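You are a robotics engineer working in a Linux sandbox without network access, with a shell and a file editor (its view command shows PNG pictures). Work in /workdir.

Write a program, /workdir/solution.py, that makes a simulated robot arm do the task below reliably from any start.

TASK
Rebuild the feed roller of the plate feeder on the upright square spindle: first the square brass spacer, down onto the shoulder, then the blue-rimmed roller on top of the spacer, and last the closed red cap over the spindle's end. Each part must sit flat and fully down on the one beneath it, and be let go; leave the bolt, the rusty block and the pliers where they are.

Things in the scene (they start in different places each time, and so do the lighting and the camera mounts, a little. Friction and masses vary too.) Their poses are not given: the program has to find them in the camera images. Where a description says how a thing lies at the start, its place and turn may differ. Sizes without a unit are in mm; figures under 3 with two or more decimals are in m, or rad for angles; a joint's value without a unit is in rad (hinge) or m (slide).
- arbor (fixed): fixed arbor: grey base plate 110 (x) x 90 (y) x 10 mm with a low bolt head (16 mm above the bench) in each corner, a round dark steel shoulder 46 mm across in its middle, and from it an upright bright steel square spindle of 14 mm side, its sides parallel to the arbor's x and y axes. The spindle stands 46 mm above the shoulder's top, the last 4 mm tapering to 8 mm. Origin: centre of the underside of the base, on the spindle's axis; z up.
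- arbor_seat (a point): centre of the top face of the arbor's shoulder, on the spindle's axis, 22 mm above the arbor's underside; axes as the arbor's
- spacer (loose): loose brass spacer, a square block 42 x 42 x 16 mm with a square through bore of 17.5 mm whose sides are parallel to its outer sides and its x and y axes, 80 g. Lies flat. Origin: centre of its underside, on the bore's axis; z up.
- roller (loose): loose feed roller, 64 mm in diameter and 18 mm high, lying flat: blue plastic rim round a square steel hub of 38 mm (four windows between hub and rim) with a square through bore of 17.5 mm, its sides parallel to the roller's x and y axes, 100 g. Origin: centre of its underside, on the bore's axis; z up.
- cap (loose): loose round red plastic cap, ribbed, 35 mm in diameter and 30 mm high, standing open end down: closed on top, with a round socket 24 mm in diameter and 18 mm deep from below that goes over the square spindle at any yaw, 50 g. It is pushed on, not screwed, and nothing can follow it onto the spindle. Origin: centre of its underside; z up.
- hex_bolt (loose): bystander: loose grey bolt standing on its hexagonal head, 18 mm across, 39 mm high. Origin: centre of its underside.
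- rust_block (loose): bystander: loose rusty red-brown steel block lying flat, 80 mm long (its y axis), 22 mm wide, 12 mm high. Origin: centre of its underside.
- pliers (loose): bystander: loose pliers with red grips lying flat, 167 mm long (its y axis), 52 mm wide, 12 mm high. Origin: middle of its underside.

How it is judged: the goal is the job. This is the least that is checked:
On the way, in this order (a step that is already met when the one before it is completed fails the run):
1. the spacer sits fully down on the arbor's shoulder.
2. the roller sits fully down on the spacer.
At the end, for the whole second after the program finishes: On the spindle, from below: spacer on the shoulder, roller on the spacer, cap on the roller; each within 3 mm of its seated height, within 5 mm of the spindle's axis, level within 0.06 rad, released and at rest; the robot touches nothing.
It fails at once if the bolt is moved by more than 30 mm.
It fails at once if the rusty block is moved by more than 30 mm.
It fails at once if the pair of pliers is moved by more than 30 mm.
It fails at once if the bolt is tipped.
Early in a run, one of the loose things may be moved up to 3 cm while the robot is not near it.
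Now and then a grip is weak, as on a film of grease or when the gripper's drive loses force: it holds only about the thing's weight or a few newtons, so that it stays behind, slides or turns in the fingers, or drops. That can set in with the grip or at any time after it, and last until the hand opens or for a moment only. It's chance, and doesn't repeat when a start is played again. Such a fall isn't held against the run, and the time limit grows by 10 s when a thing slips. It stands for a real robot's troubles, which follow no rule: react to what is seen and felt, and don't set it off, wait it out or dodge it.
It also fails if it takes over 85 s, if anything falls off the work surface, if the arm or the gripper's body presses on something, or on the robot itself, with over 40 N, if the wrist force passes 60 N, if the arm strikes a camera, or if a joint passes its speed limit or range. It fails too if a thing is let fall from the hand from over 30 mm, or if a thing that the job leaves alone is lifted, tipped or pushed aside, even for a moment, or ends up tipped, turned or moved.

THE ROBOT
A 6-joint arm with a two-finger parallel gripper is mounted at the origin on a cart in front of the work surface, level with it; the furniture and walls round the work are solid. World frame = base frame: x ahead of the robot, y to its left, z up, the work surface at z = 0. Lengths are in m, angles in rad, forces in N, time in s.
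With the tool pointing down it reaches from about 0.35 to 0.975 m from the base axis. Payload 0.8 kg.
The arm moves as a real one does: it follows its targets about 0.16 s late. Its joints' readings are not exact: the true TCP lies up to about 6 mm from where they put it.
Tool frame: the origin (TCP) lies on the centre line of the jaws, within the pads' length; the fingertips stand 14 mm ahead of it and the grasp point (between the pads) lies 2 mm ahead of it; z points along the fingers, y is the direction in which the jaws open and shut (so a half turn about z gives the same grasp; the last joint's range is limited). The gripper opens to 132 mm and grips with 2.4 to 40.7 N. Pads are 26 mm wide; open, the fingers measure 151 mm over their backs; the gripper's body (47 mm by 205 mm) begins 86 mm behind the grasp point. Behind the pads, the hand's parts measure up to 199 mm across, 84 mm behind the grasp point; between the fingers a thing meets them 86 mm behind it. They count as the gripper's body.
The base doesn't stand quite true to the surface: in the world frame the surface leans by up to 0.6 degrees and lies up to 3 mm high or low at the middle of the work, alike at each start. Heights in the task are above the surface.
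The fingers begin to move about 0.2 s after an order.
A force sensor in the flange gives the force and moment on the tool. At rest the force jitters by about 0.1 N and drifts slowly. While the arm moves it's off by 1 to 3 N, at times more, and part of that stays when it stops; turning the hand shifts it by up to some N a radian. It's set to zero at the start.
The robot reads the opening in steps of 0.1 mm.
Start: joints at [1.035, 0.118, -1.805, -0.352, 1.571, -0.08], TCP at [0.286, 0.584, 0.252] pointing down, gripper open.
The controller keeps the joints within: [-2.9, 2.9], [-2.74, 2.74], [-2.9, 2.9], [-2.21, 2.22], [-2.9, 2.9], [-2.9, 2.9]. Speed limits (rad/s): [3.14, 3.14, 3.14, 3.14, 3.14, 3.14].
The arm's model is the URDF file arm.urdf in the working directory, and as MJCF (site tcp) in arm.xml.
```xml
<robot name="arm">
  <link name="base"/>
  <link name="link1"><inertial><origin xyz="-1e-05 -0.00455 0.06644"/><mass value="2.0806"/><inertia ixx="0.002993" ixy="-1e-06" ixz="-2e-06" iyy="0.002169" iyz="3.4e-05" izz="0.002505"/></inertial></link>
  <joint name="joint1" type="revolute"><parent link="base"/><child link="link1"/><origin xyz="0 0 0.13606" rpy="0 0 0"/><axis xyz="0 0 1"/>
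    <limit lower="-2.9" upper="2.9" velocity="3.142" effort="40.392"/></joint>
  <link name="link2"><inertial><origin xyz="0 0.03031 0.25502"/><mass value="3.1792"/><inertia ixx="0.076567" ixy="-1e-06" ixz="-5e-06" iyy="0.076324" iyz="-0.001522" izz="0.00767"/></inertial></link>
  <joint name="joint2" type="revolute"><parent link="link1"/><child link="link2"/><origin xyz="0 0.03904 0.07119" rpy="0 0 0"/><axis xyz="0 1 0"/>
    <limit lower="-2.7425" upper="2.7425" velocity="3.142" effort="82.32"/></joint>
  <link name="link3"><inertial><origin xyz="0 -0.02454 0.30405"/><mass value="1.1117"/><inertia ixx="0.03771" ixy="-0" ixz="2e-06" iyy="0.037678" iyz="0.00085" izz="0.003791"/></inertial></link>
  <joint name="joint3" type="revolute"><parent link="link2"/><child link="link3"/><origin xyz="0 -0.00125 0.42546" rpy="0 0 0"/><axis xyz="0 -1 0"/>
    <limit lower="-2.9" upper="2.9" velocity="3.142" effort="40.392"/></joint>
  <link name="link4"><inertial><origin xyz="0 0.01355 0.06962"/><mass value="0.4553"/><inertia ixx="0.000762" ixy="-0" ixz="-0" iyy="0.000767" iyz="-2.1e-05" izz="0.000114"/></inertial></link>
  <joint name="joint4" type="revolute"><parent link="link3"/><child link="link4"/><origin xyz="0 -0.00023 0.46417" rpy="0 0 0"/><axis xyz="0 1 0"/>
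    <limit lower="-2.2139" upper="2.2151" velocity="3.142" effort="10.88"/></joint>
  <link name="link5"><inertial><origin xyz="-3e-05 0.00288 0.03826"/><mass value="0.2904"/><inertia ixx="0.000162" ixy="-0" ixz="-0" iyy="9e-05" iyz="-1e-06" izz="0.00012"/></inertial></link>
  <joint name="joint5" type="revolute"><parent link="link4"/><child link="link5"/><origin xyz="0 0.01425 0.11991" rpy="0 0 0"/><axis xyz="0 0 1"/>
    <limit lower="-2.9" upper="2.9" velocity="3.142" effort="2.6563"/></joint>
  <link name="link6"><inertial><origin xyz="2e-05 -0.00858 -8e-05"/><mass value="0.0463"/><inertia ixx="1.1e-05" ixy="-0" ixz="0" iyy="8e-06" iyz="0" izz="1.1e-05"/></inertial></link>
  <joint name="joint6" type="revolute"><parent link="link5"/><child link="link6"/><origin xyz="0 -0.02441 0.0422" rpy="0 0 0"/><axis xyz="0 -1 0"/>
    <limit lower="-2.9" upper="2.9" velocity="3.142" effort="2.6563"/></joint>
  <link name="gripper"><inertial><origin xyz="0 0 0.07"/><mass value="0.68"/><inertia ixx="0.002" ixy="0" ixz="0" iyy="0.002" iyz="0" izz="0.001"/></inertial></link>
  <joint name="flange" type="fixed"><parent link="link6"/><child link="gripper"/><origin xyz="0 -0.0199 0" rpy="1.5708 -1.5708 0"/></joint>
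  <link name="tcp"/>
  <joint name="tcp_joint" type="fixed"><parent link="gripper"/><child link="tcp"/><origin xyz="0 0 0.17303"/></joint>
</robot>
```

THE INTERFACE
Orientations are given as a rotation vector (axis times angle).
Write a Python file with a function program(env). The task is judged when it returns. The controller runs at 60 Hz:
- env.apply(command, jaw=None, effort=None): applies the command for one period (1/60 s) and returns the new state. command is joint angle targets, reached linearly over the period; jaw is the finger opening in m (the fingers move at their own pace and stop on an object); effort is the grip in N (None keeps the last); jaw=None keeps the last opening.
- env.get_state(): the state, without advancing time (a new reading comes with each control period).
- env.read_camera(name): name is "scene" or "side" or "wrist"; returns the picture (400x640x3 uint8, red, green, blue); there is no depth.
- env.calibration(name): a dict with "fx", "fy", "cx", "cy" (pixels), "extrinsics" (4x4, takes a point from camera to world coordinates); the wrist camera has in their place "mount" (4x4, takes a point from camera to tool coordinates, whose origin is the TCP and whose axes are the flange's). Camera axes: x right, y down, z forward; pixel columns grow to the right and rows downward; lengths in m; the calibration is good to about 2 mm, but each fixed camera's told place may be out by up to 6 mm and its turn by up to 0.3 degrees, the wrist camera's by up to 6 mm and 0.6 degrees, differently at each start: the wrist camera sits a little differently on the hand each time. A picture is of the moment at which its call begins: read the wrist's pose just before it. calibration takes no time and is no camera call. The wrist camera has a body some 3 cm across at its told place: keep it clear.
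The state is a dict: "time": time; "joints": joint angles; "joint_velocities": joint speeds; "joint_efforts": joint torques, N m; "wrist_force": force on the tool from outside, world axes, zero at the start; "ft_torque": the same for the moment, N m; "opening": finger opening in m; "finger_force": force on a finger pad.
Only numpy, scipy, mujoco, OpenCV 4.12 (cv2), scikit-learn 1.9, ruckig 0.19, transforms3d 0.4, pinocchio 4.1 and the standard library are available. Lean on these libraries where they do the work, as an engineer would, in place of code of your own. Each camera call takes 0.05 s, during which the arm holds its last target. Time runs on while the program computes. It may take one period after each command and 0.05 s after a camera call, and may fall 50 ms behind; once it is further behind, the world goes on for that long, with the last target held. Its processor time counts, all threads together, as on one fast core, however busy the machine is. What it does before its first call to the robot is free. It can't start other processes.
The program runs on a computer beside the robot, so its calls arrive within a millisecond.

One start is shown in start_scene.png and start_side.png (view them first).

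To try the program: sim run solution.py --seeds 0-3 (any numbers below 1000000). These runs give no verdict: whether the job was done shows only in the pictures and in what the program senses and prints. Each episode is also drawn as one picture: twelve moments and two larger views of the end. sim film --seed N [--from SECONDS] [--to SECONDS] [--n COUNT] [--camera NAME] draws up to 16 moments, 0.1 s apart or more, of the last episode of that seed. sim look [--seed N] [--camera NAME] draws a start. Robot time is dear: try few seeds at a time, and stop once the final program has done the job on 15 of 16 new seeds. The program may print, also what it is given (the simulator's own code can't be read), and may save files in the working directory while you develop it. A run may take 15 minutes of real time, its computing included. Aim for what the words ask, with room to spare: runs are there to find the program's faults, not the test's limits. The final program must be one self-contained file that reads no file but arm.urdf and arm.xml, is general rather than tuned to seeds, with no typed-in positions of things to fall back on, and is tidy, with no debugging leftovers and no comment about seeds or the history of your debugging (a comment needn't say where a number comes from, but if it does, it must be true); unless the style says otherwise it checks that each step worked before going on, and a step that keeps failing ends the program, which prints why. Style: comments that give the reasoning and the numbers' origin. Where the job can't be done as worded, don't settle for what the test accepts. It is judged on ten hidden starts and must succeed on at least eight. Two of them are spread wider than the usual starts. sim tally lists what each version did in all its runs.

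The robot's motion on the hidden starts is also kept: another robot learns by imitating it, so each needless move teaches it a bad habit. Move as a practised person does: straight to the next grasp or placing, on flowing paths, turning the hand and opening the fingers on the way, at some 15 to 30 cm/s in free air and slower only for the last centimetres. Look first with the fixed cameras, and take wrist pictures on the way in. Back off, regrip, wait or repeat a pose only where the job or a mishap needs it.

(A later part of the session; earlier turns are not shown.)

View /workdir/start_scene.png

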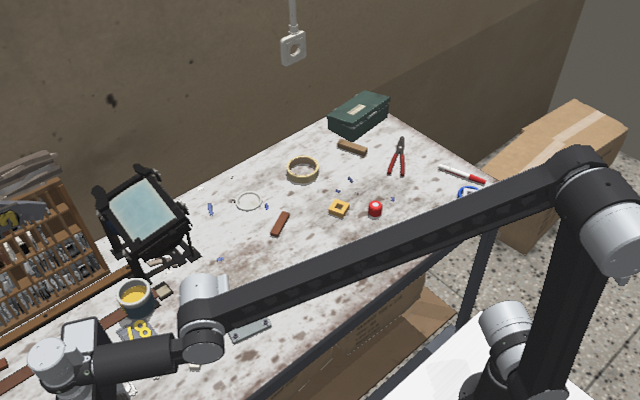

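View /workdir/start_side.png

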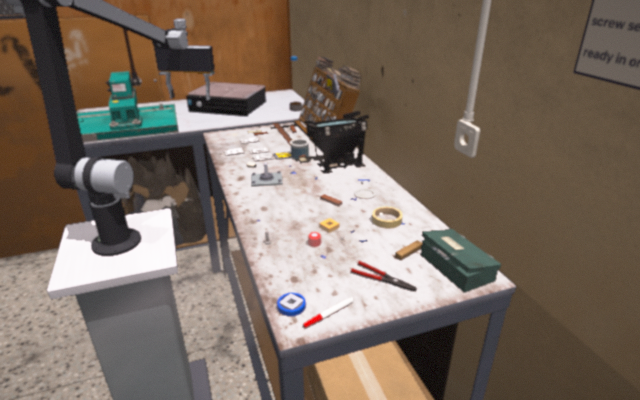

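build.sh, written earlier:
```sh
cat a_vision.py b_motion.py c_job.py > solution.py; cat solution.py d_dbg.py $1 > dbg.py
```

```bash
cd /workdir && cat build.sh && wc -l *.py && cat a_vision.py
```

```bash
cd /workdir && cat b_motion.py
```

```bash
cd /workdir && cat c_job.py
```

```text
cat a_vision.py b_motion.py c_job.py > solution.py; cat solution.py d_dbg.py $1 > dbg.py
   482 a_vision.py
   184 b_motion.py
    41 ba.py
    41 ba2.py
   562 c_job.py
    49 d_dbg.py
  1277 dbg.py
    10 ends.py
     6 jl.py
    14 kin.py
    17 mklooks.py
     5 mont.py
     9 probe0.py
    42 probe1.py
    17 rect.py
    31 show.py
  1228 solution.py
    16 t1.py
    25 t10.py
     9 t11.py
    26 t12.py
    15 t13.py
    10 t14.py
    15 t15.py
    10 t2.py
    29 t3.py
    20 t4.py
    40 t5.py
     7 t6.py
    13 t7.py
    13 t8.py
    17 t9.py
     8 v1.py
     7 v2.py
    28 v3.py
    28 vis0.py
     5 x_aim.py
    15 x_bias.py
    10 x_drop.py
  4381 total
"""Stack the spacer, the roller and the cap on the arbor's square spindle.

The fixed cameras place everything to about a centimetre. A bore clears the spindle by only
(17.5 - 14) / 2 = 1.75 mm, so the rest is done with the wrist camera while the hand travels:
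outlines of the known shapes are fitted to the edges in its pictures. The fingers, which it sees,
fix its own place on the hand. The held part and the arbor are then measured in the same pictures,
so that what is left of the mount's error, and the joints' error, cancel.

Lengths are in m, angles in rad. Sizes are the task's unless marked as measured.
"""
from dataclasses import dataclass
from typing import Callable

import cv2
import mujoco
import numpy as np
from ruckig import ControlInterface, InputParameter, Ruckig, Synchronization, Trajectory

cv2.setNumThreads(1)  # every thread's time is charged to the control period

QUARTER = np.pi / 2


# ---------------------------------------------------------------- geometry

def pose(place=(0, 0, 0), turn=(0, 0, 0)):
    """4x4 transform from a position and a rotation vector."""
    T = np.eye(4)
    T[:3, :3] = cv2.Rodrigues(np.array(turn, float))[0]
    T[:3, 3] = place
    return T


def carry(T, points):
    return points @ T[:3, :3].T + T[:3, 3]


def shifted(T, step):
    """T moved by step[:3] and turned about its own origin by step[3:], both in the outer axes."""
    out = pose(T[:3, 3] + step[:3], step[3:])
    out[:3, :3] = out[:3, :3] @ T[:3, :3]
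    return out


def difference(T, origin):
    """The step that `shifted` needs to take origin to T."""
    return np.r_[T[:3, 3] - origin[:3, 3], cv2.Rodrigues(T[:3, :3] @ origin[:3, :3].T)[0].ravel()]


def unit(vector):
    return vector / np.linalg.norm(vector)


def yaw_of(T):
    return np.arctan2(T[1, 0], T[0, 0])


def tilt_of(T):
    return np.arccos(np.clip(T[2, 2], -1, 1))


def wrap(angle, period):
    return (angle + period / 2) % period - period / 2


def ring(radius, z, count=32, centre=(0, 0)):
    a = np.arange(count) * 2 * np.pi / count
    return np.c_[centre[0] + radius * np.cos(a), centre[1] + radius * np.sin(a), np.full(count, z)]


def rectangle(half_x, half_y, z):
    return np.array([[half_x, half_y, z], [-half_x, half_y, z], [-half_x, -half_y, z], [half_x, -half_y, z]])


def grid(*axes):
    return np.stack(np.meshgrid(*axes, indexing="ij"), -1).reshape(-1, len(axes))


def span(half, step):
    count = round(half / step)
    return np.arange(-count, count + 1) * step


# ---------------------------------------------------------------- how the things look
# The hand's hard shadow often lies across the work, so colours are ratios, which shade leaves
# alone. Each is scaled (from measured colours) to be 0 on grey and about 1 on its own thing.

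def light(c):
    return c[..., 0] + c[..., 1] + c[..., 2] + 15  # the 15 keeps noise on black from counting as colour


def brass(c):
    return 6.5 * (np.minimum(c[..., 0], c[..., 1]) - c[..., 2]) / light(c)


def blue(c):
    return 2.7 * (c[..., 2] - c[..., 0]) / light(c)


def red(c):
    return 2.4 * (c[..., 0] - c[..., 1]) / light(c)


def blue_grey(c):
    return np.clip(25 * (c[..., 2] - c[..., 0]) / light(c), -0.6, 1.6)


def dark(c):
    return -2 * np.log(light(c))


def backlit(c):
    """Darkness on a linear scale: a bright background then counts for more than glints on the thing."""
    return -light(c) / 150


def bare(c):
    """1 on the light bench, stains and all (its clean paint has a `light` of 525); 0 on dark things."""
    return np.clip(light(c) / 100 - 2.8, 0, 1)


def pale(c):
    """Bright steel against both shade and blue plastic: neither has much red."""
    return 2 * np.log(c[..., 0] + 10)


@dataclass(eq=False)
class Outline:
    """The silhouette of a convex set of corners, with more of `colour` inside than outside."""
    corners: np.ndarray
    colour: Callable
    spacing: float = 4.0  # pixels between edge samples


@dataclass(eq=False)
class Part:
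    name: str
    width: float     # between the pads
    radius: float    # of the circle that best stands in for it
    height: float
    seat: float      # height of its underside above the arbor's, once in place
    tip_gap: float   # how far above its underside the fingertips stay
    keyed: bool      # has a square bore
    outlines: list   # the whole silhouette, then what shows on the top face

    @property
    def colour(self):
        return self.outlines[0].colour

    @property
    def corners(self):
        return self.outlines[0].corners

    @property
    def middle(self):
        return np.array([0, 0, self.height / 2])

    def tipped(self, T, turn):
        """The pose T turned about the part's middle; the rotation vector is in the outer axes."""
        return shifted(T @ pose(self.middle), np.r_[0, 0, 0, turn]) @ pose(-self.middle)


# Distance is read from apparent size, and 1 % of size is 1 mm sideways for a held part. So the
# bevels, the ribs, the cap's grey disc and the arbor's details are as measured in wrist pictures.
SPACER = Part("spacer", 0.042, 0.024, 0.016, 0.022, 0.0045, True, [
    Outline(np.r_[rectangle(0.021, 0.021, 0), rectangle(0.021, 0.021, 0.016)], brass)])
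ROLLER = Part("roller", 0.064, 0.032, 0.018, 0.038, 0.0045, True, [
    Outline(np.r_[ring(0.0305, 0), ring(0.032, 0.002), ring(0.032, 0.016), ring(0.030, 0.018)], blue),
    Outline(rectangle(0.0187, 0.0187, 0.018), pale)])
CAP = Part("cap", 0.035, 0.0175, 0.030, 0.056, 0.006, False, [
    Outline(np.r_[ring(0.0163, 0), ring(0.01775, 0.0034), ring(0.01775, 0.0247), ring(0.0135, 0.0302)], red, 3.0),
    Outline(ring(0.00827, 0.0304), lambda c: -red(c), 3.0)])
PARTS = (SPACER, ROLLER, CAP)

SPINDLE_TOP = 0.068
TAPER = 0.004
SPINDLE = np.r_[rectangle(0.007, 0.007, 0.022), rectangle(0.007, 0.007, SPINDLE_TOP - TAPER),
                rectangle(0.004, 0.004, SPINDLE_TOP)]
PLATE = Outline(np.r_[rectangle(0.0545, 0.0445, 0), rectangle(0.0545, 0.0445, 0.010)], blue_grey)
SHOULDER = Outline(np.r_[ring(0.0262, 0.010), ring(0.0262, 0.0115), ring(0.023, 0.022)], dark)
SOCKETS = [Outline(ring(0.0024, 0.0165, 12, (x, y)), dark, 2.0)
           for x in (-0.045, 0.045) for y in (-0.035, 0.035)]
ARBOR = [PLATE, SHOULDER] + SOCKETS

FINGERTIP = 0.014  # ahead of the TCP


def finger_block(opening, side, half_x, profile):
    """Corners, in the tool frame, of a piece of one finger; profile is (out from the pad's face, z)."""
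    return np.array([[x, side * (opening / 2 + out), z] for x in (-half_x, half_x) for out, z in profile])


def fingertips(opening):
    """Each black pad, alone and with the steel tip that carries it; sizes as measured in wrist pictures."""
    outlines = []
    for side in (-1, 1):
        pad = finger_block(opening, side, 0.0117, grid([0.0001, 0.0028], [-0.0165, 0.0122]))
        steel = finger_block(opening, side, 0.013, grid([0.0028, 0.0085], [-0.0165, 0.0122]))
        outlines += [Outline(pad, backlit), Outline(np.r_[pad, steel], backlit)]
    return outlines


def fingers(opening):
    """Generous hulls round the fingers and their slides, as things that hide the view."""
    finger = [(0, FINGERTIP), (0.010, FINGERTIP), (0.018, -0.04), (0.018, -0.09), (0, -0.09)]
    slides = finger_block(0, 1, 0.018, [(-0.1, -0.080), (0.1, -0.080)])
    return [finger_block(opening, side, 0.014, finger) for side in (-1, 1)] + [slides]


# ---------------------------------------------------------------- pictures and model fitting

class View:
    """A picture and the pose of its camera in some frame; `blockers` are convex things in the way."""

    def __init__(self, rgb, calibration, camera, blockers=()):
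        self.rgb, self.calibration, self.camera = rgb, calibration, camera
        self.focal = np.array([calibration["fx"], calibration["fy"]])
        self.centre = np.array([calibration["cx"], calibration["cy"]])
        self.blockers = list(blockers)
        self.clear = np.zeros(rgb.shape[:2], np.uint8)
        self.clear[3:-3, 3:-3] = 1
        for corners in self.blockers:
            hull = cv2.convexHull(self.project(corners).round().astype(np.int32))
            cv2.fillConvexPoly(self.clear, hull, 0)
            cv2.polylines(self.clear, [hull], True, 0, 7)

    def behind(self, *blockers):
        return View(self.rgb, self.calibration, self.camera, self.blockers + list(blockers))

    def project(self, points):
        local = (points - self.camera[:3, 3]) @ self.camera[:3, :3]
        return local[..., :2] / np.maximum(local[..., 2:], 0.01) * self.focal + self.centre

    def sample(self, pixels):
        """Colours at an (n, m, 2) array of pixel positions."""
        return cv2.remap(self.rgb, pixels.astype(np.float32), None, cv2.INTER_LINEAR,
                         borderMode=cv2.BORDER_REPLICATE)

    def sees(self, pixels):
        u, v = np.moveaxis(np.clip(pixels, 0, np.array(self.clear.shape[::-1]) - 1).astype(int), -1, 0)
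        return self.clear[v, u] > 0


def balanced(rgb, bench):
    """The picture scaled so that the clean bench, the brighter of the given colours, is grey 170."""
    bench = bench.reshape(-1, 3).astype(np.float32)
    order = np.argsort(bench.sum(1))
    white = np.median(bench[order[len(order) * 6 // 10:]], axis=0)
    return cv2.transform(rgb.astype(np.float32), np.diag(170 / np.maximum(white, 1)))


def trace(view, T, outline):
    """Evenly spaced points on a silhouette, in the thing's frame, and their outward picture normals."""
    pixels = view.project(carry(T, outline.corners))
    hull = cv2.convexHull(pixels.astype(np.float32), returnPoints=False)[:, 0]
    hull = np.r_[hull, hull[0]]
    sides = np.diff(pixels[hull], axis=0)
    lengths = np.hypot(*sides.T) + 1e-9
    run = np.r_[0, np.cumsum(lengths)]
    count = int(np.clip(run[-1] / outline.spacing, 12, 200))
    along = (np.arange(count) + 0.5) * run[-1] / count
    k = np.searchsorted(run, along) - 1
    share = ((along - run[k]) / lengths[k])[:, None]
    points = outline.corners[hull[k]] * (1 - share) + outline.corners[hull[k + 1]] * share
    return points, np.c_[sides[k, 1], -sides[k, 0]] / lengths[k, None]


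def search(view, outlines, poses, offsets=np.zeros((1, 3)), gap=2.0):
    """Of all the poses, each moved by each offset, the one with most contrast across the outlines."""
    scores = np.zeros((len(poses), len(offsets)))
    for score, T in zip(scores, poses):
        for outline in outlines:
            points, normals = trace(view, T, outline)
            pixels = view.project(carry(T, points) + offsets[:, None])
            contrast = (outline.colour(view.sample(pixels - gap * normals))
                        - outline.colour(view.sample(pixels + gap * normals)))
            # Clipped, so that one strong shadow edge can't outvote a whole faint outline.
            score += (np.clip(contrast, -0.8, 0.8) * view.sees(pixels)).sum(1)
    best, offset = np.unravel_index(scores.argmax(), scores.shape)
    return shifted(poses[best], np.r_[offsets[offset], 0, 0, 0])


def turns(T, period, step):
    return [T @ pose(turn=(0, 0, a)) for a in np.arange(-period / 2, period / 2, step)]


def find_edges(view, T, outline, reach):
    """Model points, normals and the strongest edge within `reach` pixels of each; and how many were in view."""
    points, normals = trace(view, T, outline)
    pixels = view.project(carry(T, points))
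    steps = np.arange(-reach - 1.5, reach + 1.6, 0.5)
    level = outline.colour(view.sample(pixels[:, None] + steps[:, None] * normals[:, None]))
    fall = (level[:, :-4] + level[:, 1:-3] - level[:, 3:-1] - level[:, 4:]) / 2
    peaks = (fall[:, 1:-1] >= fall[:, :-2]) & (fall[:, 1:-1] > fall[:, 2:])
    k = np.where(peaks, fall[:, 1:-1], -np.inf).argmax(1) + 1
    before, top, after = (fall[np.arange(len(k)), k + i] for i in (-1, 0, 1))
    distance = steps[k + 2] + 0.25 * (before - after) / np.minimum(before - 2 * top + after, -1e-6)
    visible = view.sees(pixels)
    good = visible & peaks.any(1) & (top > 0.3)
    return points[good], normals[good], (pixels + distance[:, None] * normals)[good], visible.sum()


@dataclass
class Fit:
    pose: np.ndarray
    covariance: np.ndarray
    agreement: float = 0.0  # share of the visible outline that lies on an edge
    support: int = 0        # number of such points

    @property
    def good(self):
        return self.agreement > 0.6 and self.support >= 25

    @property
    def merit(self):
        """Points that agree, less twice those that don't."""
        return self.support * (3 - 2 / self.agreement) if self.support else -np.inf


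def spread(*sigmas):
    return np.diag(np.square(sigmas))


def fit(view, outlines, expected, covariance, start=None, reaches=(6, 3, 2)):
    """Robust Gauss-Newton fit of a pose to the picture's edges, with a Gaussian prior round `expected`."""
    T = expected if start is None else start
    prior = np.linalg.inv(covariance)
    for reach in reaches:
        found = [find_edges(view, T, outline, reach) for outline in outlines]
        points, normals, edges = (np.concatenate([f[i] for f in found]) for i in range(3))
        if len(points) < 12:
            return Fit(expected, covariance)
        for _ in range(3):
            placed = carry(T, points)
            pixels = view.project(placed)
            miss = ((pixels - edges) * normals).sum(1)
            slope = ((view.project(placed + 1e-5 * np.eye(3)[:, None]) - pixels) * normals).sum(2).T / 1e-5
            J = np.c_[slope, np.cross(placed - T[:3, 3], slope)]
            # Cauchy weights. Edges scatter by 0.2 px (measured), but neighbours err alike: count 0.7 px.
            weight = 1 / (1 + (miss / (0.3 * reach)) ** 2) / 0.7 ** 2
            information = prior + J.T @ (J * weight[:, None])
            T = shifted(T, -np.linalg.solve(information, J.T @ (weight * miss) + prior @ difference(T, expected)))
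    support = int((abs(miss) < 1.5).sum())
    return Fit(T, np.linalg.inv(information), support / sum(f[3] for f in found), support)


# ---------------------------------------------------------------- finding things from afar

def within_reach(step):
    """Points of the work surface in front of the robot that the down-pointing tool can get to."""
    points = grid(np.arange(0.3, 0.9, step), span(0.6, step), [0.0])
    distance = np.hypot(points[:, 0], points[:, 1])
    return points[(distance > 0.33) & (distance < 0.9)]


def around(place, half, step):
    return place + grid(span(half, step), span(half, step), [0.0])


def spot_part(view, part, places):
    """The place where the part's colour best fills its silhouette and stops there; and a score up to 1."""
    def coloured(pixels):
        return np.clip(part.colour(view.sample(pixels)), 0, 1)

    middle = part.middle
    hint = coloured(view.project(places[:, None] + ring(0.7 * part.radius, middle[2], 4))).mean(1)
    places = places[np.argsort(-hint)[:1200]]
    # An upright cylinder's silhouette runs along its foot on the near side and its top on the far side.
    rim = ring(part.radius, 0, 16)
    far = (places - view.camera[:3, 3]) @ rim.T > 0
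    centres = view.project(places + middle)[:, None]
    spokes = view.project(places[:, None] + rim + far[..., None] * 2 * middle) - centres
    inner = centres + (1 - 0.005 / part.radius) * spokes
    outer = centres + (1 + 0.010 / part.radius) * spokes
    contrast = np.where(view.sees(inner), coloured(inner) - coloured(outer), 0)
    bench = bare(view.sample(centres + (1 + 0.022 / part.radius) * spokes))
    # Long things of the same colour, such as the pliers' grips, match on two sides only, and
    # paint in a tin or on a sign has no bench round it.
    scores = (contrast.mean(1) - 0.5 * contrast.std(1)) * (0.3 + 0.7 * bench.mean(1))
    return places[scores.argmax()], scores.max()


def spot_arbor(view, places):
    """The place that best shows a dark middle on a blue-grey plate on bare bench; and a score up to 1."""
    def colours(radius, z, count):
        return view.sample(view.project(places[:, None] + ring(radius, z, count)))

    hint = np.minimum(blue_grey(colours(0.036, 0.01, 3)).mean(1), 0.6) + bare(colours(0.085, 0, 3)).mean(1)
    places = places[np.argsort(-hint)[:1200]]
    shoulder, plate, bench = colours(0.016, 0.02, 8), colours(0.037, 0.01, 16), colours(0.085, 0, 16)
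    greyer = np.clip(blue_grey(plate) - np.median(blue_grey(bench), axis=1)[:, None], 0, 1)
    plain = (abs(blue(plate)) < 0.25) * np.clip(light(plate) / 100 - 1.7, 0, 1)
    darker = np.clip(dark(shoulder) - np.median(dark(bench), axis=1)[:, None], 0, 1) * (abs(blue(shoulder)) < 0.3)
    scores = (greyer * plain).mean(1) * bare(bench).mean(1) ** 2 * (0.3 + 0.7 * darker.mean(1))
    return places[scores.argmax()], scores.max()


def clutter(view, part, T):
    """Points round a part, relative to it, where something may stand in a finger's way."""
    view = view.behind(carry(T, part.corners))
    places = around(T[:3, 3], 0.09, 0.003)
    # Low things (the block, the pliers, other parts) are darker or more coloured than any stain.
    pixels = view.project(places[:, None] + [0, 0, 0.008])
    c = view.sample(pixels)[:, 0]
    low = view.sees(pixels)[:, 0] & ((light(c) < 300) | (np.ptp(c, axis=1) > 0.13 * light(c)))
    # The bolt can be as faint as a stain, but it is a thin streak that stands upright.
    shank = places[:, None] + grid([0.0], [0.0], np.linspace(0.008, 0.034, 6))
    on, left, right = (view.sample(view.project(shank + k * 0.01 * view.camera[:3, 0])) for k in (0, -1, 1))
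    streak = np.clip((dark(on) - np.maximum(dark(left), dark(right))) / 0.6, 0, 1) * (abs(blue(on)) < 0.35)
    bolt_heads = (places[streak.mean(1) > 0.65, None] + ring(0.009, 0, 6)).reshape(-1, 3)
    points = (np.r_[places[low], bolt_heads] - T[:3, 3])[:, :2]
    return points[np.hypot(*points.T) > part.radius + 0.003]


def tall_things(views):
    """Where the black feeder may stand as high as the gripper's body: points that are black in every view."""
    places = within_reach(0.01)
    for view in views:
        pixels = view.project(places[:, None] + [[0, 0, 0.11], [0, 0, 0.13]])
        places = places[(light(view.sample(pixels)) < 190).all(1)] if len(places) else places
    return places[:, :2]


def sight_part(view, part, near):
    """Fit a part that lies flat within 5 cm of `near`: far enough to follow one that has been moved by 3 cm."""
    place, score = spot_part(view, part, around(near, 0.05, 0.002))
    covariance = spread(0.01, 0.01, 0.003, 0.01, 0.01, 0.2)
    found = Fit(pose(place), covariance)
    if score < 0.2:
        return found
    # Twice, as the roller's hub shows its turn only once the rim has given the exact centre.
    for _ in range(2):
        start = search(view, part.outlines, turns(found.pose, QUARTER, 0.08)) if part.keyed else found.pose
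        found = fit(view, part.outlines, pose(place, (0, 0, yaw_of(start))), covariance, start)
    return found


def best_fit(view, part, guesses, offsets, covariance):
    """Fit a part from the likeliest of some rough poses. Its top face counts only where it shows."""
    fits = []
    for face_on in (True, False):
        poses = [T for T in guesses if (T[:3, 2] @ unit(view.camera[:3, 3] - T[:3, 3]) > 0.2) == face_on]
        if poses:
            outlines = part.outlines if face_on else part.outlines[:1]
            start = search(view, outlines, poses, offsets, gap=2.5)
            fits.append(fit(view, outlines, start, covariance, reaches=(8, 5, 3, 2)))
    return max(fits, key=lambda found: found.merit)


def sight_fallen(view, part, place):
    """Fit a part that has come to rest near `place` in any way: flat, leaning, on its side or on its head."""
    spins = turns(pose(place), QUARTER, 0.2) if part.keyed else [pose(place)]
    ways = [(spins, 0.02, 8),
            ([part.tipped(T, axis) for T in spins for tilt in (0.25, 0.5, 0.8) for axis in ring(tilt, 0, 8)], 0.3, 0),
            ([part.tipped(pose(place + [0, 0, (part.width - part.height) / 2], (0, 0, a)),
                          QUARTER * np.array([np.cos(a), np.sin(a), 0])) for a in span(np.pi, 0.2)], 0.1, 4)]
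    if part is CAP:
        ways.append(([part.tipped(pose(place), (np.pi, 0, 0))], 0.05, 4))
    # It may lie on something, which brings it nearer along the line of sight.
    nearer = np.outer([0, 0.012], unit(view.camera[:3, 3] - place))
    offsets = (around(0, 0.009, 0.003)[:, None] + nearer).reshape(-1, 3)
    fits = [(best_fit(view, part, guesses, offsets, spread(0.01, 0.01, 0.01, tilt, tilt, 0.2)), bonus)
            for guesses, tilt, bonus in ways]
    # A silhouette fits two mirrored tilts alike, so the poses in which a thing rests by itself get a bonus.
    return max(fits, key=lambda entry: entry[0].merit + entry[1])[0]


def sight_arbor(view, near):
    """Fit the arbor within 4 cm of `near`: centre from the round shoulder, then turn from the plate."""
    start = search(view, [SHOULDER], [pose(near)], around(0, 0.04, 0.002), gap=3.0)
    start = search(view, [PLATE], turns(start, np.pi, 0.06), gap=4.0)
    return fit(view, ARBOR, start, spread(0.01, 0.01, 0.005, 0.006, 0.006, 0.1), reaches=(8, 4, 2, 2))


def sight_hand(view, opening):
    """Where the true tool frame lies in the one the told mount implies: up to 6 mm and 0.6 degrees off."""
    outlines, start = fingertips(opening), np.eye(4)
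    for half, step, gap in ((0.008, 0.002, 4.0), (0.002, 0.0007, 1.5)):
        along_ray = np.outer(span(2 * half / 3 + 0.002, 2 * step), view.camera[:3, 3] / view.camera[2, 3])
        offsets = (around(0, half, step)[:, None] + along_ray).reshape(-1, 3)
        start = search(view, outlines, [start], offsets, gap)
    return fit(view, outlines, np.eye(4), spread(0.004, 0.004, 0.004, 0.005, 0.005, 0.005), start, (5, 3, 2))
```

```text


# ---------------------------------------------------------------- moving the arm

PERIOD = 1 / 60
LAG = 0.16
ELBOW = 2
ELBOW_FRICTION = 2.8   # N m: just under the 3.2 to 3.7 at which it slides (measured)
ELBOW_STIFFNESS = 440  # N m per rad of command (measured)


def pointing_down(yaw, pitch=0.0):
    """The tool's orientation with its x axis (the camera's side) at `yaw`, pitched about the jaws' axis."""
    return pose(turn=(0, 0, yaw)) @ pose(turn=(np.pi, 0, 0)) @ pose(turn=(0, pitch, 0))


class Axes:
    """Coordinates that move together on jerk-limited paths. Each path runs to 0 and is added to `goal`."""

    def __init__(self, position, speed, acceleration, jerk):
        self.goal = np.atleast_1d(position).astype(float)
        self.speed, self.acceleration, self.jerk = speed, acceleration, jerk
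        self.clock = 0.0
        self.paths = []

    def state(self):
        total = np.zeros((3, len(self.goal)))
        total[0] = self.goal
        for begun, path in self.paths:
            total += path.at_time(self.clock - begun)
        return total

    @property
    def position(self):
        return self.state()[0]

    @property
    def remaining(self):
        return max((begun + path.duration - self.clock for begun, path in self.paths), default=0.0)

    def advance(self, seconds):
        self.clock += seconds
        self.paths = [(begun, path) for begun, path in self.paths if begun + path.duration > self.clock]

    def aim(self, goal, speed=None, duration=0.0):
        """Head for a new goal from the present motion."""
        if duration or len(self.goal) > 1:
            # A path stretched in time from a moving start can swing wide; braking plus a straight line can't.
            self.halt()
            self.nudge(goal, duration)
            return
        position, velocity, acceleration = self.state()
        self.goal = np.array([goal], float)
        self.paths = [self._plan(position - goal, velocity, acceleration, speed or self.speed)]

    def nudge(self, goal, duration=0.25):
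        """Lay a straight correction over the move under way; replanning while braking would overshoot."""
        still = np.zeros(len(self.goal))
        self.paths.append(self._plan(self.goal - goal, still, still, self.speed, max(duration, self.remaining)))
        self.goal = np.atleast_1d(goal).astype(float)

    def halt(self):
        """Brake to a stop, wherever that is."""
        position, velocity, acceleration = self.state()
        _, trial = self._plan(0 * position, velocity, acceleration, self.speed, braking=True)
        run_out = np.array(trial.at_time(trial.duration)[0])
        self.goal = position + run_out
        self.paths = [self._plan(-run_out, velocity, acceleration, self.speed, braking=True)]

    def _plan(self, offset, velocity, acceleration, speed, duration=0.0, braking=False):
        count = len(offset)
        line = velocity if braking else offset
        share = np.maximum(unit(abs(line) + 1e-9), 0.3)  # the limits apply along the line, not to each axis
        request = InputParameter(count)
        request.current_position, request.current_velocity = offset.tolist(), velocity.tolist()
        request.current_acceleration = acceleration.tolist()
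        request.target_position = [0.0] * count
        request.max_velocity = (speed * share).tolist()
        request.max_acceleration = (self.acceleration * share).tolist()
        request.max_jerk = (self.jerk * share).tolist()
        if braking:
            request.control_interface, request.synchronization = ControlInterface.Velocity, Synchronization.No
        else:
            request.synchronization, request.minimum_duration = Synchronization.Phase, duration or None
        path = Trajectory(count)
        Ruckig(count).calculate(request, path)
        return self.clock, path


class Arm:
    """Drives the TCP. Level travel, height and turn run independently, so that corners are rounded off."""

    def __init__(self, env, model):
        self.env, self.model, self.data = env, model, mujoco.MjData(model)
        self.state = env.get_state()
        self.command = np.array(self.state["joints"], float)
        tool = self.tool
        self.level = Axes(tool[:2, 3], speed=0.26, acceleration=0.7, jerk=4.0)
        self.height = Axes(tool[2, 3], speed=0.18, acceleration=0.7, jerk=6.0)
        self.turn = Axes([yaw_of(tool), 0.0], speed=1.3, acceleration=4.0, jerk=25.0)
        self.jaw = self.effort = None
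        self.owed = 0.0  # path time to be made up for a picture
        self.lifts = [0.0] * 3  # the last second's upward forces
        self.easing = False  # whether to help the elbow over its friction
        self.push = 0.0

    def forward(self, joints):
        self.data.qpos[:] = joints
        mujoco.mj_kinematics(self.model, self.data)
        T = pose(self.data.site("tcp").xpos)
        T[:3, :3] = self.data.site("tcp").xmat.reshape(3, 3)
        return T

    def inverse(self, target):
        """Damped Newton steps from the last command, which keeps the arm in its posture."""
        joints, J = self.command.copy(), np.zeros((6, 6))
        for _ in range(3):
            error = difference(target, self.forward(joints))
            mujoco.mj_comPos(self.model, self.data)
            mujoco.mj_jacSite(self.model, self.data, J[:3], J[3:], self.model.site("tcp").id)
            joints += J.T @ np.linalg.solve(J @ J.T + 1e-5 * np.eye(6), error)
        stride = 2.6 * PERIOD  # under the joints' 3.14 rad/s
        joints = np.clip(joints, self.command - stride, self.command + stride)
        return np.clip(joints, self.model.jnt_range[:, 0] + 0.05, self.model.jnt_range[:, 1] - 0.05)

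    @property
    def tool(self):
        return self.forward(self.state["joints"])

    @property
    def z(self):
        """The commanded height, which the arm reaches LAG later."""
        return self.height.position[0]

    @property
    def time(self):
        return self.state["time"]

    @property
    def opening(self):
        return self.state["opening"]

    def upward_force(self, periods=3):
        """Median over the last readings: single ones jump while the arm moves."""
        return np.median(self.lifts[-periods:])

    def elbow_slack(self):
        """The torque that the elbow has yet to shed before it will bend, as it must for the hand to sink.

        After reaching outwards it sticks for up to a second while the other joints go on, which
        puts the hand 3 mm off its line (measured).
        """
        self.data.qpos[:] = self.state["joints"]
        mujoco.mj_forward(self.model, self.data)
        return max(0.0, self.state["joint_efforts"][ELBOW] - self.data.qfrc_bias[ELBOW] + ELBOW_FRICTION)

    def hold_height(self):
        """Stay at the present height. The order is taken back at once, as it runs ahead of the arm."""
        self.height.goal, self.height.paths = self.tool[2:3, 3], []

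    def step(self):
        extra = min(self.owed, PERIOD / 2)
        self.owed -= extra
        for axes in (self.level, self.height, self.turn):
            axes.advance(PERIOD + extra)
        self.command = self.inverse(pose([*self.level.position, self.z]) @ pointing_down(*self.turn.position))
        stuck = self.easing and self.state["joints"][ELBOW] > self.command[ELBOW] - 0.002
        self.push += 0.5 * ((0.8 * self.elbow_slack() / ELBOW_STIFFNESS if stuck else 0.0) - self.push)
        self.state = self.env.apply(self.command - self.push * np.eye(6)[ELBOW], self.jaw, self.effort)
        self.lifts = self.lifts[-60:] + [self.state["wrist_force"][2]]

    def picture(self, camera):
        """A picture and the state at its moment.

        The target stands still for three periods meanwhile. The path makes up half of that before
        and half after, and the arm's lag smooths the rest, so the hand keeps its pace.
        """
        if self.level.remaining or self.height.remaining:
            self.owed += 1.5 * PERIOD
            while self.owed > 1e-6:
                self.step()
            self.owed = 1.5 * PERIOD
        state = self.env.get_state()
        return self.env.read_camera(camera), state
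```

```text


# ---------------------------------------------------------------- the job

GRIP = 30.0                  # N: thirty times the heaviest part's weight
FINGER_ROOM = 0.009          # between each open pad and the part
BOLT_TOP = 0.039             # the tallest loose thing
CLEAR = SPINDLE_TOP + 0.022  # the lowest point of hand and load travels at this height
TOUCH = 4.0                  # N: above the 1 to 3 N by which the force reading is off in motion
OVERLOAD = 30.0              # N: half of what the wrist may bear
MOST_PITCH = 0.5             # keeps wrist, gripper body and camera higher than the loose things
TRIES = 6
# Where to try the bore, in tool x and y. Steps are shorter than its 3.5 mm of play; x comes first
# because the pads centre a part in y.
FEELERS = 0.0025 * np.array([(1, 0), (-1, 0), (0, 1), (0, -1), (2, 0), (-2, 0)])


def crowding(points, yaws, half_x, half_y, margin):
    """For each yaw, how far the points intrude into the margin round a rectangle turned by it."""
    x, y = points.T
    cos, sin = np.cos(yaws)[:, None], np.sin(yaws)[:, None]
    gaps = np.hypot(np.maximum(abs(cos * x + sin * y) - half_x, 0), np.maximum(abs(cos * y - sin * x) - half_y, 0))
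    return (np.maximum(1 - gaps / margin, 0) ** 2).sum(1)


class Mishap(Exception):
    """A step went wrong in a way that another try may mend."""


class GiveUp(Exception):
    """The job can't go on."""


class Job:
    def __init__(self, env, model):
        self.arm = Arm(env, model)
        self.calibration = {name: env.calibration(name) for name in ("scene", "side", "wrist")}
        self.mount = self.calibration["wrist"]["mount"]
        self.first_side = self.side = None  # the side camera's first and latest views
        self.side_shift = np.zeros(3)       # from a place by the wrist camera to the same by the side camera
        self.arbor = None       # Fit; its support is 0 until the wrist camera has seen it
        self.tall = None        # points of the bench where something tall stands
        self.stack = []         # the parts in place
        self.held = None        # the part in the fingers
        self.as_gripped = None  # its pose in the tool frame, as expected from the pick
        self.grasp = None       # the same, as last seen
        self.home = None        # place and yaw of the present part's first pick: a spot known to be free

    def run_until(self, done, timeout=8.0):
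        """Keep moving until done() or the timeout, minding the load; says whether it was done."""
        arm = self.arm
        deadline = arm.time + timeout
        while not done():
            if arm.time >= deadline:
                return False
            before = abs(arm.upward_force())
            arm.step()
            if self.held and arm.opening < self.held.width - 0.006:
                part, self.held = self.held, None
                raise Mishap(f"the {part.name} slipped out of the fingers")
            if before <= OVERLOAD < abs(arm.upward_force()):
                arm.hold_height()
                raise Mishap("the hand is caught on something")
        return True

    def run_for(self, seconds):
        self.run_until(lambda: False, seconds)

    def come_to_rest(self):
        self.run_for(max(axes.remaining for axes in (self.arm.level, self.arm.height, self.arm.turn)) + LAG)

    # ---- looking

    @property
    def bench(self):
        """The work surface's height as the joints' readings have it."""
        return self.arbor.pose[2, 3]

    def seated_pose(self, part):
        return self.arbor.pose @ pose((0, 0, part.seat))

    def fixed_view(self, name):
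        rgb, _ = self.arm.picture(name)
        calibration = self.calibration[name]
        raw = View(rgb, calibration, calibration["extrinsics"])
        return View(balanced(rgb, raw.sample(raw.project(within_reach(0.03)[None]))), calibration, raw.camera)

    def wrist_view(self):
        """A wrist picture in the world frame, and the tool's pose at its moment."""
        rgb, state = self.arm.picture("wrist")
        tool = self.arm.forward(state["joints"])
        blockers = [carry(tool, hull) for hull in fingers(state["opening"])]
        return View(balanced(rgb, rgb[::12, ::12]), self.calibration["wrist"], tool @ self.mount, blockers), tool

    def in_sight(self, place, margin):
        """Whether the wrist camera now has this point at least `margin` pixels inside its picture."""
        calibration = self.calibration["wrist"]
        x, y, z = carry(np.linalg.inv(self.arm.tool @ self.mount), place)
        return (abs(x / z) * calibration["fx"] < calibration["cx"] - margin
                and abs(y / z) * calibration["fy"] < calibration["cy"] - margin)

    def find_mount(self):
        """Correct the told mount from where the wide-open fingers appear in the wrist picture."""
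        view, _ = self.wrist_view()
        found = sight_hand(View(view.rgb, view.calibration, self.mount), self.arm.opening)
        # Only the part of a fingertip's outline that borders on the background is sure to show.
        if found.agreement > 0.35:
            self.mount = np.linalg.inv(found.pose) @ self.mount
        else:
            print("The fingers don't show clearly; going on with the wrist camera's told mount.")

    def find_arbor(self, view):
        place, score = spot_arbor(view, within_reach(0.005))
        if score < 0.15:
            raise GiveUp("the fixed cameras don't show the arbor")
        T = search(view, [PLATE], turns(pose(place), np.pi, 0.08), around(0, 0.008, 0.004))
        self.arbor = Fit(T, spread(0.01, 0.01, 0.005, 0.006, 0.006, 0.1))

    def fit_arbor(self, view):
        """Update the arbor's pose from a wrist picture; says whether the picture showed it."""
        view = view.behind(*(carry(self.seated_pose(part), part.corners) for part in self.stack))
        if self.arbor.support:
            # The joints' error changes by some millimetres (measured) from one posture to another.
            drift = spread(0.003, 0.003, 0.002, 0.002, 0.002, 0.01)
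            found = fit(view.behind(carry(self.arbor.pose, SPINDLE)), ARBOR, self.arbor.pose,
                        self.arbor.covariance + drift, reaches=(10, 5, 3, 2))
        if not self.arbor.support or not found.good:
            found = sight_arbor(view, self.arbor.pose[:3, 3])
        if found.good and found.support >= 50:
            self.arbor = found
        return self.arbor is found

    def find_part(self, part):
        """A flat-lying part's rough pose, and the clutter round it, from the fixed cameras."""
        places = within_reach(0.005)
        view = self.side
        place, score = spot_part(view, part, places)
        if view is not self.first_side and not self.home:
            # The hand at the arbor may hide a part that showed plainly at the start.
            first_place, first_score = spot_part(self.first_side, part, places)
            if score < 0.7 * first_score and np.linalg.norm(place - first_place) > 0.04:
                view, place, score = self.first_side, first_place, first_score
        if score < 0.2:
            view = self.fixed_view("scene")
            place, score = spot_part(view, part, places)
        if score < 0.1:
            raise GiveUp(f"no camera shows the {part.name}")
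        T = search(view, part.outlines, turns(pose(place), QUARTER, 0.1), around(0, 0.004, 0.002), gap=1.5)
        return T, clutter(view, part, T)

    def fit_grasp(self, view):
        """Update the held part's pose in the fingers, where it can slide and pitch but not move sideways."""
        part = self.held
        view = View(view.rgb, view.calibration, self.mount)
        doubt = spread(0.003, 0.0007, 0.001, 0.003, 0.005, 0.5)
        found = fit(view, part.outlines, self.as_gripped, doubt, self.grasp, reaches=(8, 4, 2))
        if part is ROLLER:  # round, so the pads don't fix its turn
            start = search(view, part.outlines[1:], turns(found.pose, QUARTER, 0.06))
            found = max(found, fit(view, part.outlines, self.as_gripped, doubt, start), key=lambda f: f.merit)
        # Believe that it has slipped only if that explains the picture clearly better.
        doubt = spread(0.01, 0.0007, 0.01, 0.003, 0.3, 0.2)
        slipped = fit(view, part.outlines, found.pose, doubt, reaches=(8, 4, 2))
        if max(found.agreement, slipped.agreement) < 0.68:
            guesses = [part.tipped(self.grasp, (0, pitch, 0)) for pitch in span(0.9, 0.15)]
            slipped = best_fit(view, part, guesses, grid(span(0.012, 0.003), [0.0], span(0.015, 0.003)), doubt)
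        if slipped.agreement > found.agreement + 0.1:
            found, self.as_gripped = slipped, slipped.pose
        if not found.good:
            raise Mishap(f"the {part.name} doesn't lie in the fingers as it should")
        self.grasp = found.pose
        if abs(self.levelling_pitch()) > 0.35:
            raise Mishap(f"the {part.name} hangs askew in the fingers")

    def is_seated(self, part, T):
        """Whether a part seen at T is down, allowing for the picture's error.

        The bores are loose, so only the taper can hold a part up. That leaves the spacer or roller
        20 mm or more too high, and the cap 8 mm too high or tipped by 0.27 (measured).
        """
        x, y, z = T[:3, 3] - self.seated_pose(part)[:3, 3]
        return np.hypot(x, y) < 0.006 and abs(z) < 0.004 and tilt_of(T) < 0.12

    # ---- picking

    def easiest_yaw(self, yaws, place, penalties=0.0):
        """The yaw that needs little turning, keeps the last joint near its middle and the gripper's body clear."""
        wrist = yaws - np.arctan2(place[1], place[0])
        cost = (yaws - self.arm.turn.goal[0]) ** 2 + 0.7 * wrist ** 2 + 1e6 * (abs(wrist) > 2.5)
        cost += crowding(self.tall - place[:2], yaws, 0.047 / 2, 0.205 / 2, margin=0.04)
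        return yaws[np.argmin(cost + penalties)]

    def grasp_turn(self, part, T, obstacles):
        """Yaw and pitch that put the pads on a part's sides, with the fingers clear of other things."""
        leaning = tilt_of(T) > 0.15
        if leaning:  # the jaws must close along a level line
            sides = T[:3, :2].T if part is SPACER else [np.cross(T[:3, 2], [0, 0, 1])]
            jaws = min(sides, key=lambda side: abs(side[2]))
            yaws = np.arctan2(jaws[1], jaws[0]) + QUARTER + span(2 * np.pi, np.pi)
        else:
            yaws = yaw_of(T) + span(2 * np.pi, QUARTER) if part is SPACER else span(np.pi, 0.05)
        plate = carry(self.arbor.pose, grid(span(0.055, 0.005), span(0.045, 0.005), [0.0]))
        # Up to the bolt's height an open finger is 26 mm wide and (measured) 13 mm thick.
        crowded = crowding(np.r_[obstacles, (plate - T[:3, 3])[:, :2]], yaws,
                           0.013, part.width / 2 + FINGER_ROOM + 0.013, margin=0.018)
        on_spindle = T[2, 3] > self.bench + BOLT_TOP
        yaw = self.easiest_yaw(yaws, T[:3, 3], 0 if on_spindle else 2 * crowded)
        lean = np.arctan2(T[:2, 2] @ [np.cos(yaw), np.sin(yaw)], T[2, 2]) if leaning else 0.0
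        return np.array([yaw, np.clip(-lean, -MOST_PITCH, MOST_PITCH)])

    def grasp_place(self, part, T, turn):
        """Where the TCP goes: on the hand's axis through the part's middle."""
        back = part.tip_gap + FINGERTIP - part.height / 2
        return carry(T, part.middle) - back * pointing_down(*turn)[:3, 2]

    def overhang(self, pitch):
        """How far fingers and load reach below the TCP."""
        points = rectangle(0.013, 0.0, FINGERTIP)
        if self.held:
            points = np.r_[points, carry(self.grasp, self.held.corners)]
        return -carry(pointing_down(0, pitch), points)[:, 2].min()

    def set_off(self, over, goal, turn):
        """Rise to travel, and start for the goal as hand and load are about to pass the height `over`."""
        arm = self.arm
        floor = self.bench + max(self.overhang(pitch) for pitch in (turn[1], arm.turn.goal[1]))
        if arm.z < floor + CLEAR:
            arm.height.aim(floor + CLEAR)
        self.run_until(lambda: arm.z > floor + over - 0.004)
        # A short trip is stretched, if need be, so that the turn ends just before it.
        arm.level.aim(goal, duration=0.8 * abs(turn - arm.turn.position).max() + 0.4)
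        arm.turn.aim(turn, duration=arm.level.remaining - 0.2)
        if arm.z > floor + CLEAR:
            arm.height.aim(floor + CLEAR, duration=arm.level.remaining - 0.2)

    def sink(self, until):
        """Go on with a descent through what should be free air."""
        arm = self.arm
        limit = arm.upward_force(15) + 2 * TOUCH
        self.run_until(lambda: arm.height.remaining <= until or arm.upward_force() > limit)
        if arm.height.remaining > until:
            arm.hold_height()
            raise Mishap("the fingers met something on the way down")

    def reach_for(self, part):
        """Travel to a flat-lying part and come down round it, correcting from wrist pictures; returns its pose."""
        arm = self.arm
        T, obstacles = self.find_part(part)

        def steer():
            arm.level.nudge(T[:2, 3])
            if part is SPACER:
                arm.turn.nudge(self.grasp_turn(part, T, obstacles))

        def look():
            nonlocal T
            found = sight_part(self.wrist_view()[0], part, np.r_[T[:2, 3], self.bench])
            if found.good:
                T = found.pose
            return found.good

        self.set_off(SPINDLE_TOP, T[:2, 3], self.grasp_turn(part, T, obstacles))
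        self.run_for(0.2)
        arm.jaw, arm.effort = part.width + 2 * FINGER_ROOM, GRIP
        if not self.stack:
            # A look at the arbor in passing gives the bench's height and the spindle's turn early.
            self.run_until(lambda: self.in_sight(self.arbor.pose[:3, 3], 80) or arm.level.remaining < 1.3)
            self.fit_arbor(self.wrist_view()[0])
            # Something may have been moved since the start.
            self.run_until(lambda: arm.level.remaining < 1.1)
            self.side = self.fixed_view("side")
            T, obstacles = self.find_part(part)
            steer()
        by_side = T[:3, 3]
        self.run_until(lambda: arm.level.remaining < 0.75)
        if self.in_sight(T[:3, 3], 20) and look():
            steer()
        self.run_until(lambda: arm.level.remaining < 0.45)
        for _ in range(3):
            if look():
                break
            self.run_for(0.2)
        else:
            raise Mishap(f"the wrist camera doesn't find the {part.name}")
        steer()
        # The fingertips take 0.5 s to get down to the bolt's height; by then the hand is over the part.
        self.run_until(lambda: max(arm.level.remaining, arm.turn.remaining) < 0.35)
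        arm.height.aim(T[2, 3] + part.tip_gap + FINGERTIP, speed=0.12)
        self.sink(until=0.5)
        if look():
            arm.level.nudge(T[:2, 3])
            arm.height.nudge(T[2, 3] + part.tip_gap + FINGERTIP)
        self.home, self.side_shift = (T[:2, 3], arm.turn.goal[0]), by_side - T[:3, 3]
        self.sink(until=0.0)
        return T

    def grip(self, part, T):
        """Close on a part. The fingers start 0.2 s late, which is the time the arm needs to arrive."""
        arm = self.arm
        arm.jaw = part.width - 0.008  # little more than needed: fingers that lose a part then don't bat it about
        firm = self.run_until(lambda: arm.state["finger_force"] > 0.6 * GRIP
                              and arm.opening < part.width + 0.004, 0.8)
        if abs(arm.opening - part.width) > 0.004:
            raise Mishap(f"the fingers closed to {1000 * arm.opening:.0f} mm, not on the {part.name}'s sides")
        if not firm:
            raise Mishap(f"the grip on the {part.name} is weak")
        self.held, self.grasp = part, np.linalg.inv(arm.tool) @ T
        # The pads centre it and stand it square between them.
        self.grasp = part.tipped(self.grasp, (-np.arcsin(self.grasp[1, 2]), 0, 0))
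        self.grasp[1, 3] = 0
        self.as_gripped = self.grasp

    # ---- placing

    def levelling_pitch(self):
        """The hand's pitch at which its load is level; none for less than the pictures can tell."""
        pitch = np.arctan2(self.grasp[0, 2], -self.grasp[2, 2])
        return pitch if abs(pitch) > 0.05 else 0.0

    def placing_pose(self, yaw):
        """The TCP's place, and the turn nearest `yaw`, that hold the load level and square on the spindle's tip."""
        pitch = self.levelling_pitch()
        if self.held.keyed:
            yaw += wrap(yaw_of(self.arbor.pose) - yaw_of(pointing_down(yaw, pitch) @ self.grasp), QUARTER)
        tip = carry(self.arbor.pose, np.array([0, 0, SPINDLE_TOP]))
        return tip - (pointing_down(yaw, pitch) @ self.grasp)[:3, 3], np.array([yaw, pitch])

    @property
    def at_tip(self):
        """The TCP's height when the load's underside is level with the spindle's tip."""
        return self.placing_pose(self.arm.turn.goal[0])[0][2]

    def take_aim(self):
        """Measure load and arbor in one picture and correct the move under way; says whether the arbor showed."""
        view, tool = self.wrist_view()
        self.fit_grasp(view)
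        seen = self.fit_arbor(view.behind(carry(tool @ self.grasp, self.held.corners)))
        place, turn = self.placing_pose(self.arm.turn.goal[0])
        self.arm.level.nudge(place[:2])
        self.arm.turn.nudge(turn)
        return seen

    def lined_up(self):
        """Within 1.3 of the 1.75 mm of play, with no sticking to come. The bore would take 0.3 rad of twist."""
        arm = self.arm
        error = difference(arm.tool, pose([*arm.level.goal, 0]) @ pointing_down(*arm.turn.goal))
        return np.hypot(*error[:2]) < 0.0013 and abs(error[3:]).max() < 0.03 and arm.elbow_slack() < 0.7

    def bring_over_spindle(self):
        arm = self.arm
        square = self.placing_pose(0.0)[1][0]
        yaws = square + span(np.pi, QUARTER) if self.held.keyed else span(np.pi, 0.05)
        place, turn = self.placing_pose(self.easiest_yaw(yaws, self.arbor.pose[:3, 3]))
        off_spindle = np.linalg.norm(arm.level.goal - place[:2]) < 0.06
        self.set_off(SPINDLE_TOP + 0.008 if off_spindle else BOLT_TOP, place[:2], turn)
        for remaining in (0.65, 0.2):
            self.run_until(lambda: arm.level.remaining < remaining)
            self.take_aim()
        # Joint friction leaves the hand some millimetres off for half a second (measured); sink meanwhile.
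        arm.height.aim(self.at_tip + 0.002, speed=0.035)
        arm.easing = True
        self.run_until(lambda: arm.height.remaining < 0.35)
        if not any(self.take_aim() for _ in range(3)):
            raise Mishap("the wrist camera doesn't find the arbor")

    def slide_down(self):
        """Lower the held part until it is stopped; says whether it got over the taper."""
        arm, at_tip = self.arm, self.at_tip
        at_seat = at_tip - SPINDLE_TOP + self.held.seat
        threaded = max(at_tip - TAPER - 0.008, at_seat + 0.003)
        arm.easing = True
        self.run_until(self.lined_up, 1.5)
        arm.easing = False
        free = min(arm.upward_force(15), arm.upward_force(60))

        def stopped():
            z = arm.tool[2, 3]  # on the spindle it may rub; at the seat the hand is slow and the reading calm
            return arm.upward_force() - free > TOUCH * (1 if z > threaded else 2 if z > at_seat + 0.003 else 0.5)

        # Slowly over the taper, briskly along the spindle, slowly onto the seat. The changes of pace
        # allow for the arm's being 5 to 10 mm behind its orders.
        for speed, until in ((0.03, at_tip - 0.015), (0.07, at_seat + 0.010), (0.02, at_seat - 0.0029)):
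            if arm.z > until and not stopped():
                arm.height.aim(at_seat - 0.003, speed)
                self.run_until(lambda: arm.z <= until or stopped())
        self.run_until(stopped, 2 * LAG)
        arm.hold_height()
        return arm.tool[2, 3] < threaded

    def thread(self):
        """Put the held part down the spindle. The taper is stepped and doesn't guide, so feel for the bore."""
        arm = self.arm
        aimed, feelers = arm.level.goal, list(FEELERS)
        for _ in range(len(FEELERS) + 1):
            if self.slide_down():
                return
            print(f"The {self.held.name} has caught on the spindle's end.")
            arm.height.aim(max(self.at_tip, arm.tool[2, 3]) + 0.003)
            self.come_to_rest()
            self.take_aim()
            # A fresh picture that tells of a shift is a better guide than a blind step.
            unchanged, aimed = np.linalg.norm(arm.level.goal - aimed) < 0.0015, arm.level.goal
            if unchanged and feelers:
                arm.level.nudge(aimed + arm.tool[:2, :2] @ feelers.pop(0))
        raise Mishap(f"the {self.held.name} won't go onto the spindle")

    def let_go(self):
        arm, part = self.arm, self.held
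        self.held, arm.jaw = None, part.width + 2 * FINGER_ROOM
        self.side = self.fixed_view("side")  # for the next pick, while the fingers get going
        if not self.run_until(lambda: arm.opening > part.width + 0.003, 2.0):
            raise GiveUp("the fingers don't open")

    def withdraw(self, part):
        """Start upwards, and check on the way that the part has stayed down."""
        top = max(SPINDLE_TOP, part.seat + part.height)
        self.arm.height.aim(self.bench + top + CLEAR - SPINDLE_TOP + FINGERTIP)
        self.run_for(0.1)
        view, _ = self.wrist_view()
        self.fit_arbor(view.behind(carry(self.seated_pose(part), 1.1 * part.corners)))
        found = best_fit(View(view.rgb, view.calibration, view.camera), part, [self.seated_pose(part)],
                         around(0, 0.003, 0.001), spread(0.003, 0.003, 0.003, 0.03, 0.03, 0.2))
        if not (found.good and self.is_seated(part, found.pose)):
            raise Mishap(f"the {part.name} doesn't look seated")

    # ---- after a mishap

    def set_down(self):
        """Put the load back where it was found, as near level as the hand can pitch, and let it settle.

        Picking and setting down at opposite pitches turns a part by 57 degrees. That takes one
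        that lay on its side past its balance, and it tips the rest of the way by itself.
        """
        arm = self.arm
        place, yaw = self.home
        pitch = np.clip(self.levelling_pitch(), -MOST_PITCH, MOST_PITCH)
        middle = carry(pointing_down(yaw, pitch) @ self.grasp, self.held.middle)
        self.set_off(SPINDLE_TOP + 0.008, place - middle[:2], np.array([yaw, pitch]))
        self.run_until(lambda: max(arm.level.remaining, arm.turn.remaining) < 0.2)
        limit = arm.upward_force(15) + TOUCH
        down = self.bench + self.overhang(pitch)
        for speed, until in ((0.1, down + 0.025), (0.03, down - 0.0059)):
            if arm.upward_force() < limit:
                arm.height.aim(down - 0.006, speed)
                self.run_until(lambda: arm.z <= until or arm.upward_force() >= limit)
        self.run_until(lambda: arm.upward_force() >= limit, LAG)
        arm.hold_height()
        self.let_go()

    def stand_back(self, part):
        """Stop, empty the hand, and raise it enough to see the bench and to level the wrist."""
        arm = self.arm
        arm.easing = False
        arm.level.halt()
        arm.turn.halt()
        if arm.height.goal[0] < arm.tool[2, 3]:
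            arm.hold_height()
        else:
            arm.height.halt()
        if self.held:
            self.run_for(0.4)  # time to stop, and for the fingers to tell if the part has already gone
            self.set_down()
        arm.jaw = part.width + 2 * FINGER_ROOM
        self.run_until(lambda: arm.state["finger_force"] < 0.1, 0.6)
        near_spindle = np.linalg.norm(arm.level.goal - self.arbor.pose[:2, 3]) < 0.08
        arm.height.aim(max(arm.z, self.bench + FINGERTIP + (CLEAR if near_spindle else BOLT_TOP + 0.012)))
        self.run_until(lambda: arm.height.remaining < 0.1)
        arm.turn.aim([arm.turn.goal[0], 0.0])
        self.run_until(lambda: arm.opening > arm.jaw - 0.002, 1.0)
        self.come_to_rest()

    def spot_fallen(self, part, view):
        """Fit a lost part in a wrist picture, up the spindle or on the bench; None if it doesn't show."""
        areas = [around(self.arbor.pose[:3, 3] + [0, 0, height], 0.016, 0.002)
                 for height in (part.seat, SPINDLE_TOP - TAPER)]
        areas.append(around(np.r_[self.arm.level.goal, self.bench], 0.18, 0.004))
        spots = [spot_part(view, part, places) for places in areas]
        enough = max(0.03, 0.5 * max(score for _, score in spots))
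        fits = [sight_fallen(view, part, place) for place, score in spots if score > enough]
        return max((found for found in fits if found.agreement > 0.5), key=lambda found: found.merit, default=None)

    def find_again(self, part):
        """The pose of a part that went astray, once it lies still in plain view between the fingers."""
        arm, last = self.arm, None
        for _ in range(2 * TRIES):
            found = self.spot_fallen(part, self.wrist_view()[0])
            if found:
                middle = carry(found.pose, part.middle)
            else:
                self.side = self.fixed_view("side")
                middle = self.find_part(part)[0][:3, 3]
            if np.linalg.norm(middle[:2] - arm.level.goal) > 0.015:
                yaw = self.easiest_yaw(span(np.pi, 0.05), middle)
                self.set_off(SPINDLE_TOP, middle[:2], np.array([yaw, 0.0]))
                self.come_to_rest()
            elif found and found.good and last is not None and np.linalg.norm(middle - last) < 0.004:
                T = found.pose
                # Spacer and roller are alike on both faces.
                return part.tipped(T, np.pi * T[:3, 0]) if part.keyed and T[2, 2] < 0 else T
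            last = middle
        raise GiveUp(f"the {part.name} is lost")

    def reach_again(self, part, T):
        """Come down, with care, round a part that may lean or lie on its side."""
        arm = self.arm
        obstacles = clutter(self.fixed_view("side"), part, shifted(T, np.r_[self.side_shift, 0, 0, 0]))
        turn = self.grasp_turn(part, T, obstacles)
        place = self.grasp_place(part, T, turn)
        self.home = self.home or (place[:2], turn[0])
        arm.level.aim(place[:2])
        arm.turn.aim(turn)
        self.run_until(lambda: max(arm.level.remaining, arm.turn.remaining) < 0.1)
        arm.height.aim(max(place[2], self.bench + self.overhang(turn[1]) + 0.002), speed=0.06)
        self.sink(until=0.0)

    # ---- the whole

    def put_on(self, part):
        astray = False
        for _ in range(TRIES):
            try:
                if astray:
                    self.stand_back(part)
                    T = self.find_again(part)
                    if self.is_seated(part, T):
                        return
                    if not self.arbor.support:
                        self.find_arbor(self.fixed_view("scene"))
                    self.reach_again(part, T)
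                else:
                    T = self.reach_for(part)
                self.grip(part, T)
                if abs(self.levelling_pitch()) > 0.35:
                    raise Mishap(f"the {part.name} has fallen over and must be stood up")
                self.bring_over_spindle()
                self.thread()
                self.let_go()
                self.withdraw(part)
                return
            except Mishap as mishap:
                print(f"Mishap: {mishap}.")
                astray = True
        raise GiveUp(f"the {part.name} is not on after {TRIES} tries")

    def run(self):
        self.first_side = self.side = self.fixed_view("side")
        self.find_arbor(self.side)  # the arm starts across the scene camera's view of the work
        self.tall = tall_things([self.side, self.fixed_view("scene")])
        self.find_mount()
        for part in PARTS:
            self.home = None
            self.put_on(part)
            self.stack.append(part)
        self.come_to_rest()


def program(env):
    model = mujoco.MjModel.from_xml_path("arm.xml")
    try:
        Job(env, model).run()
        print("Done: spacer, roller and cap are seated.")
    except GiveUp as reason:
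        print(f"Stopped: {reason}.")
```

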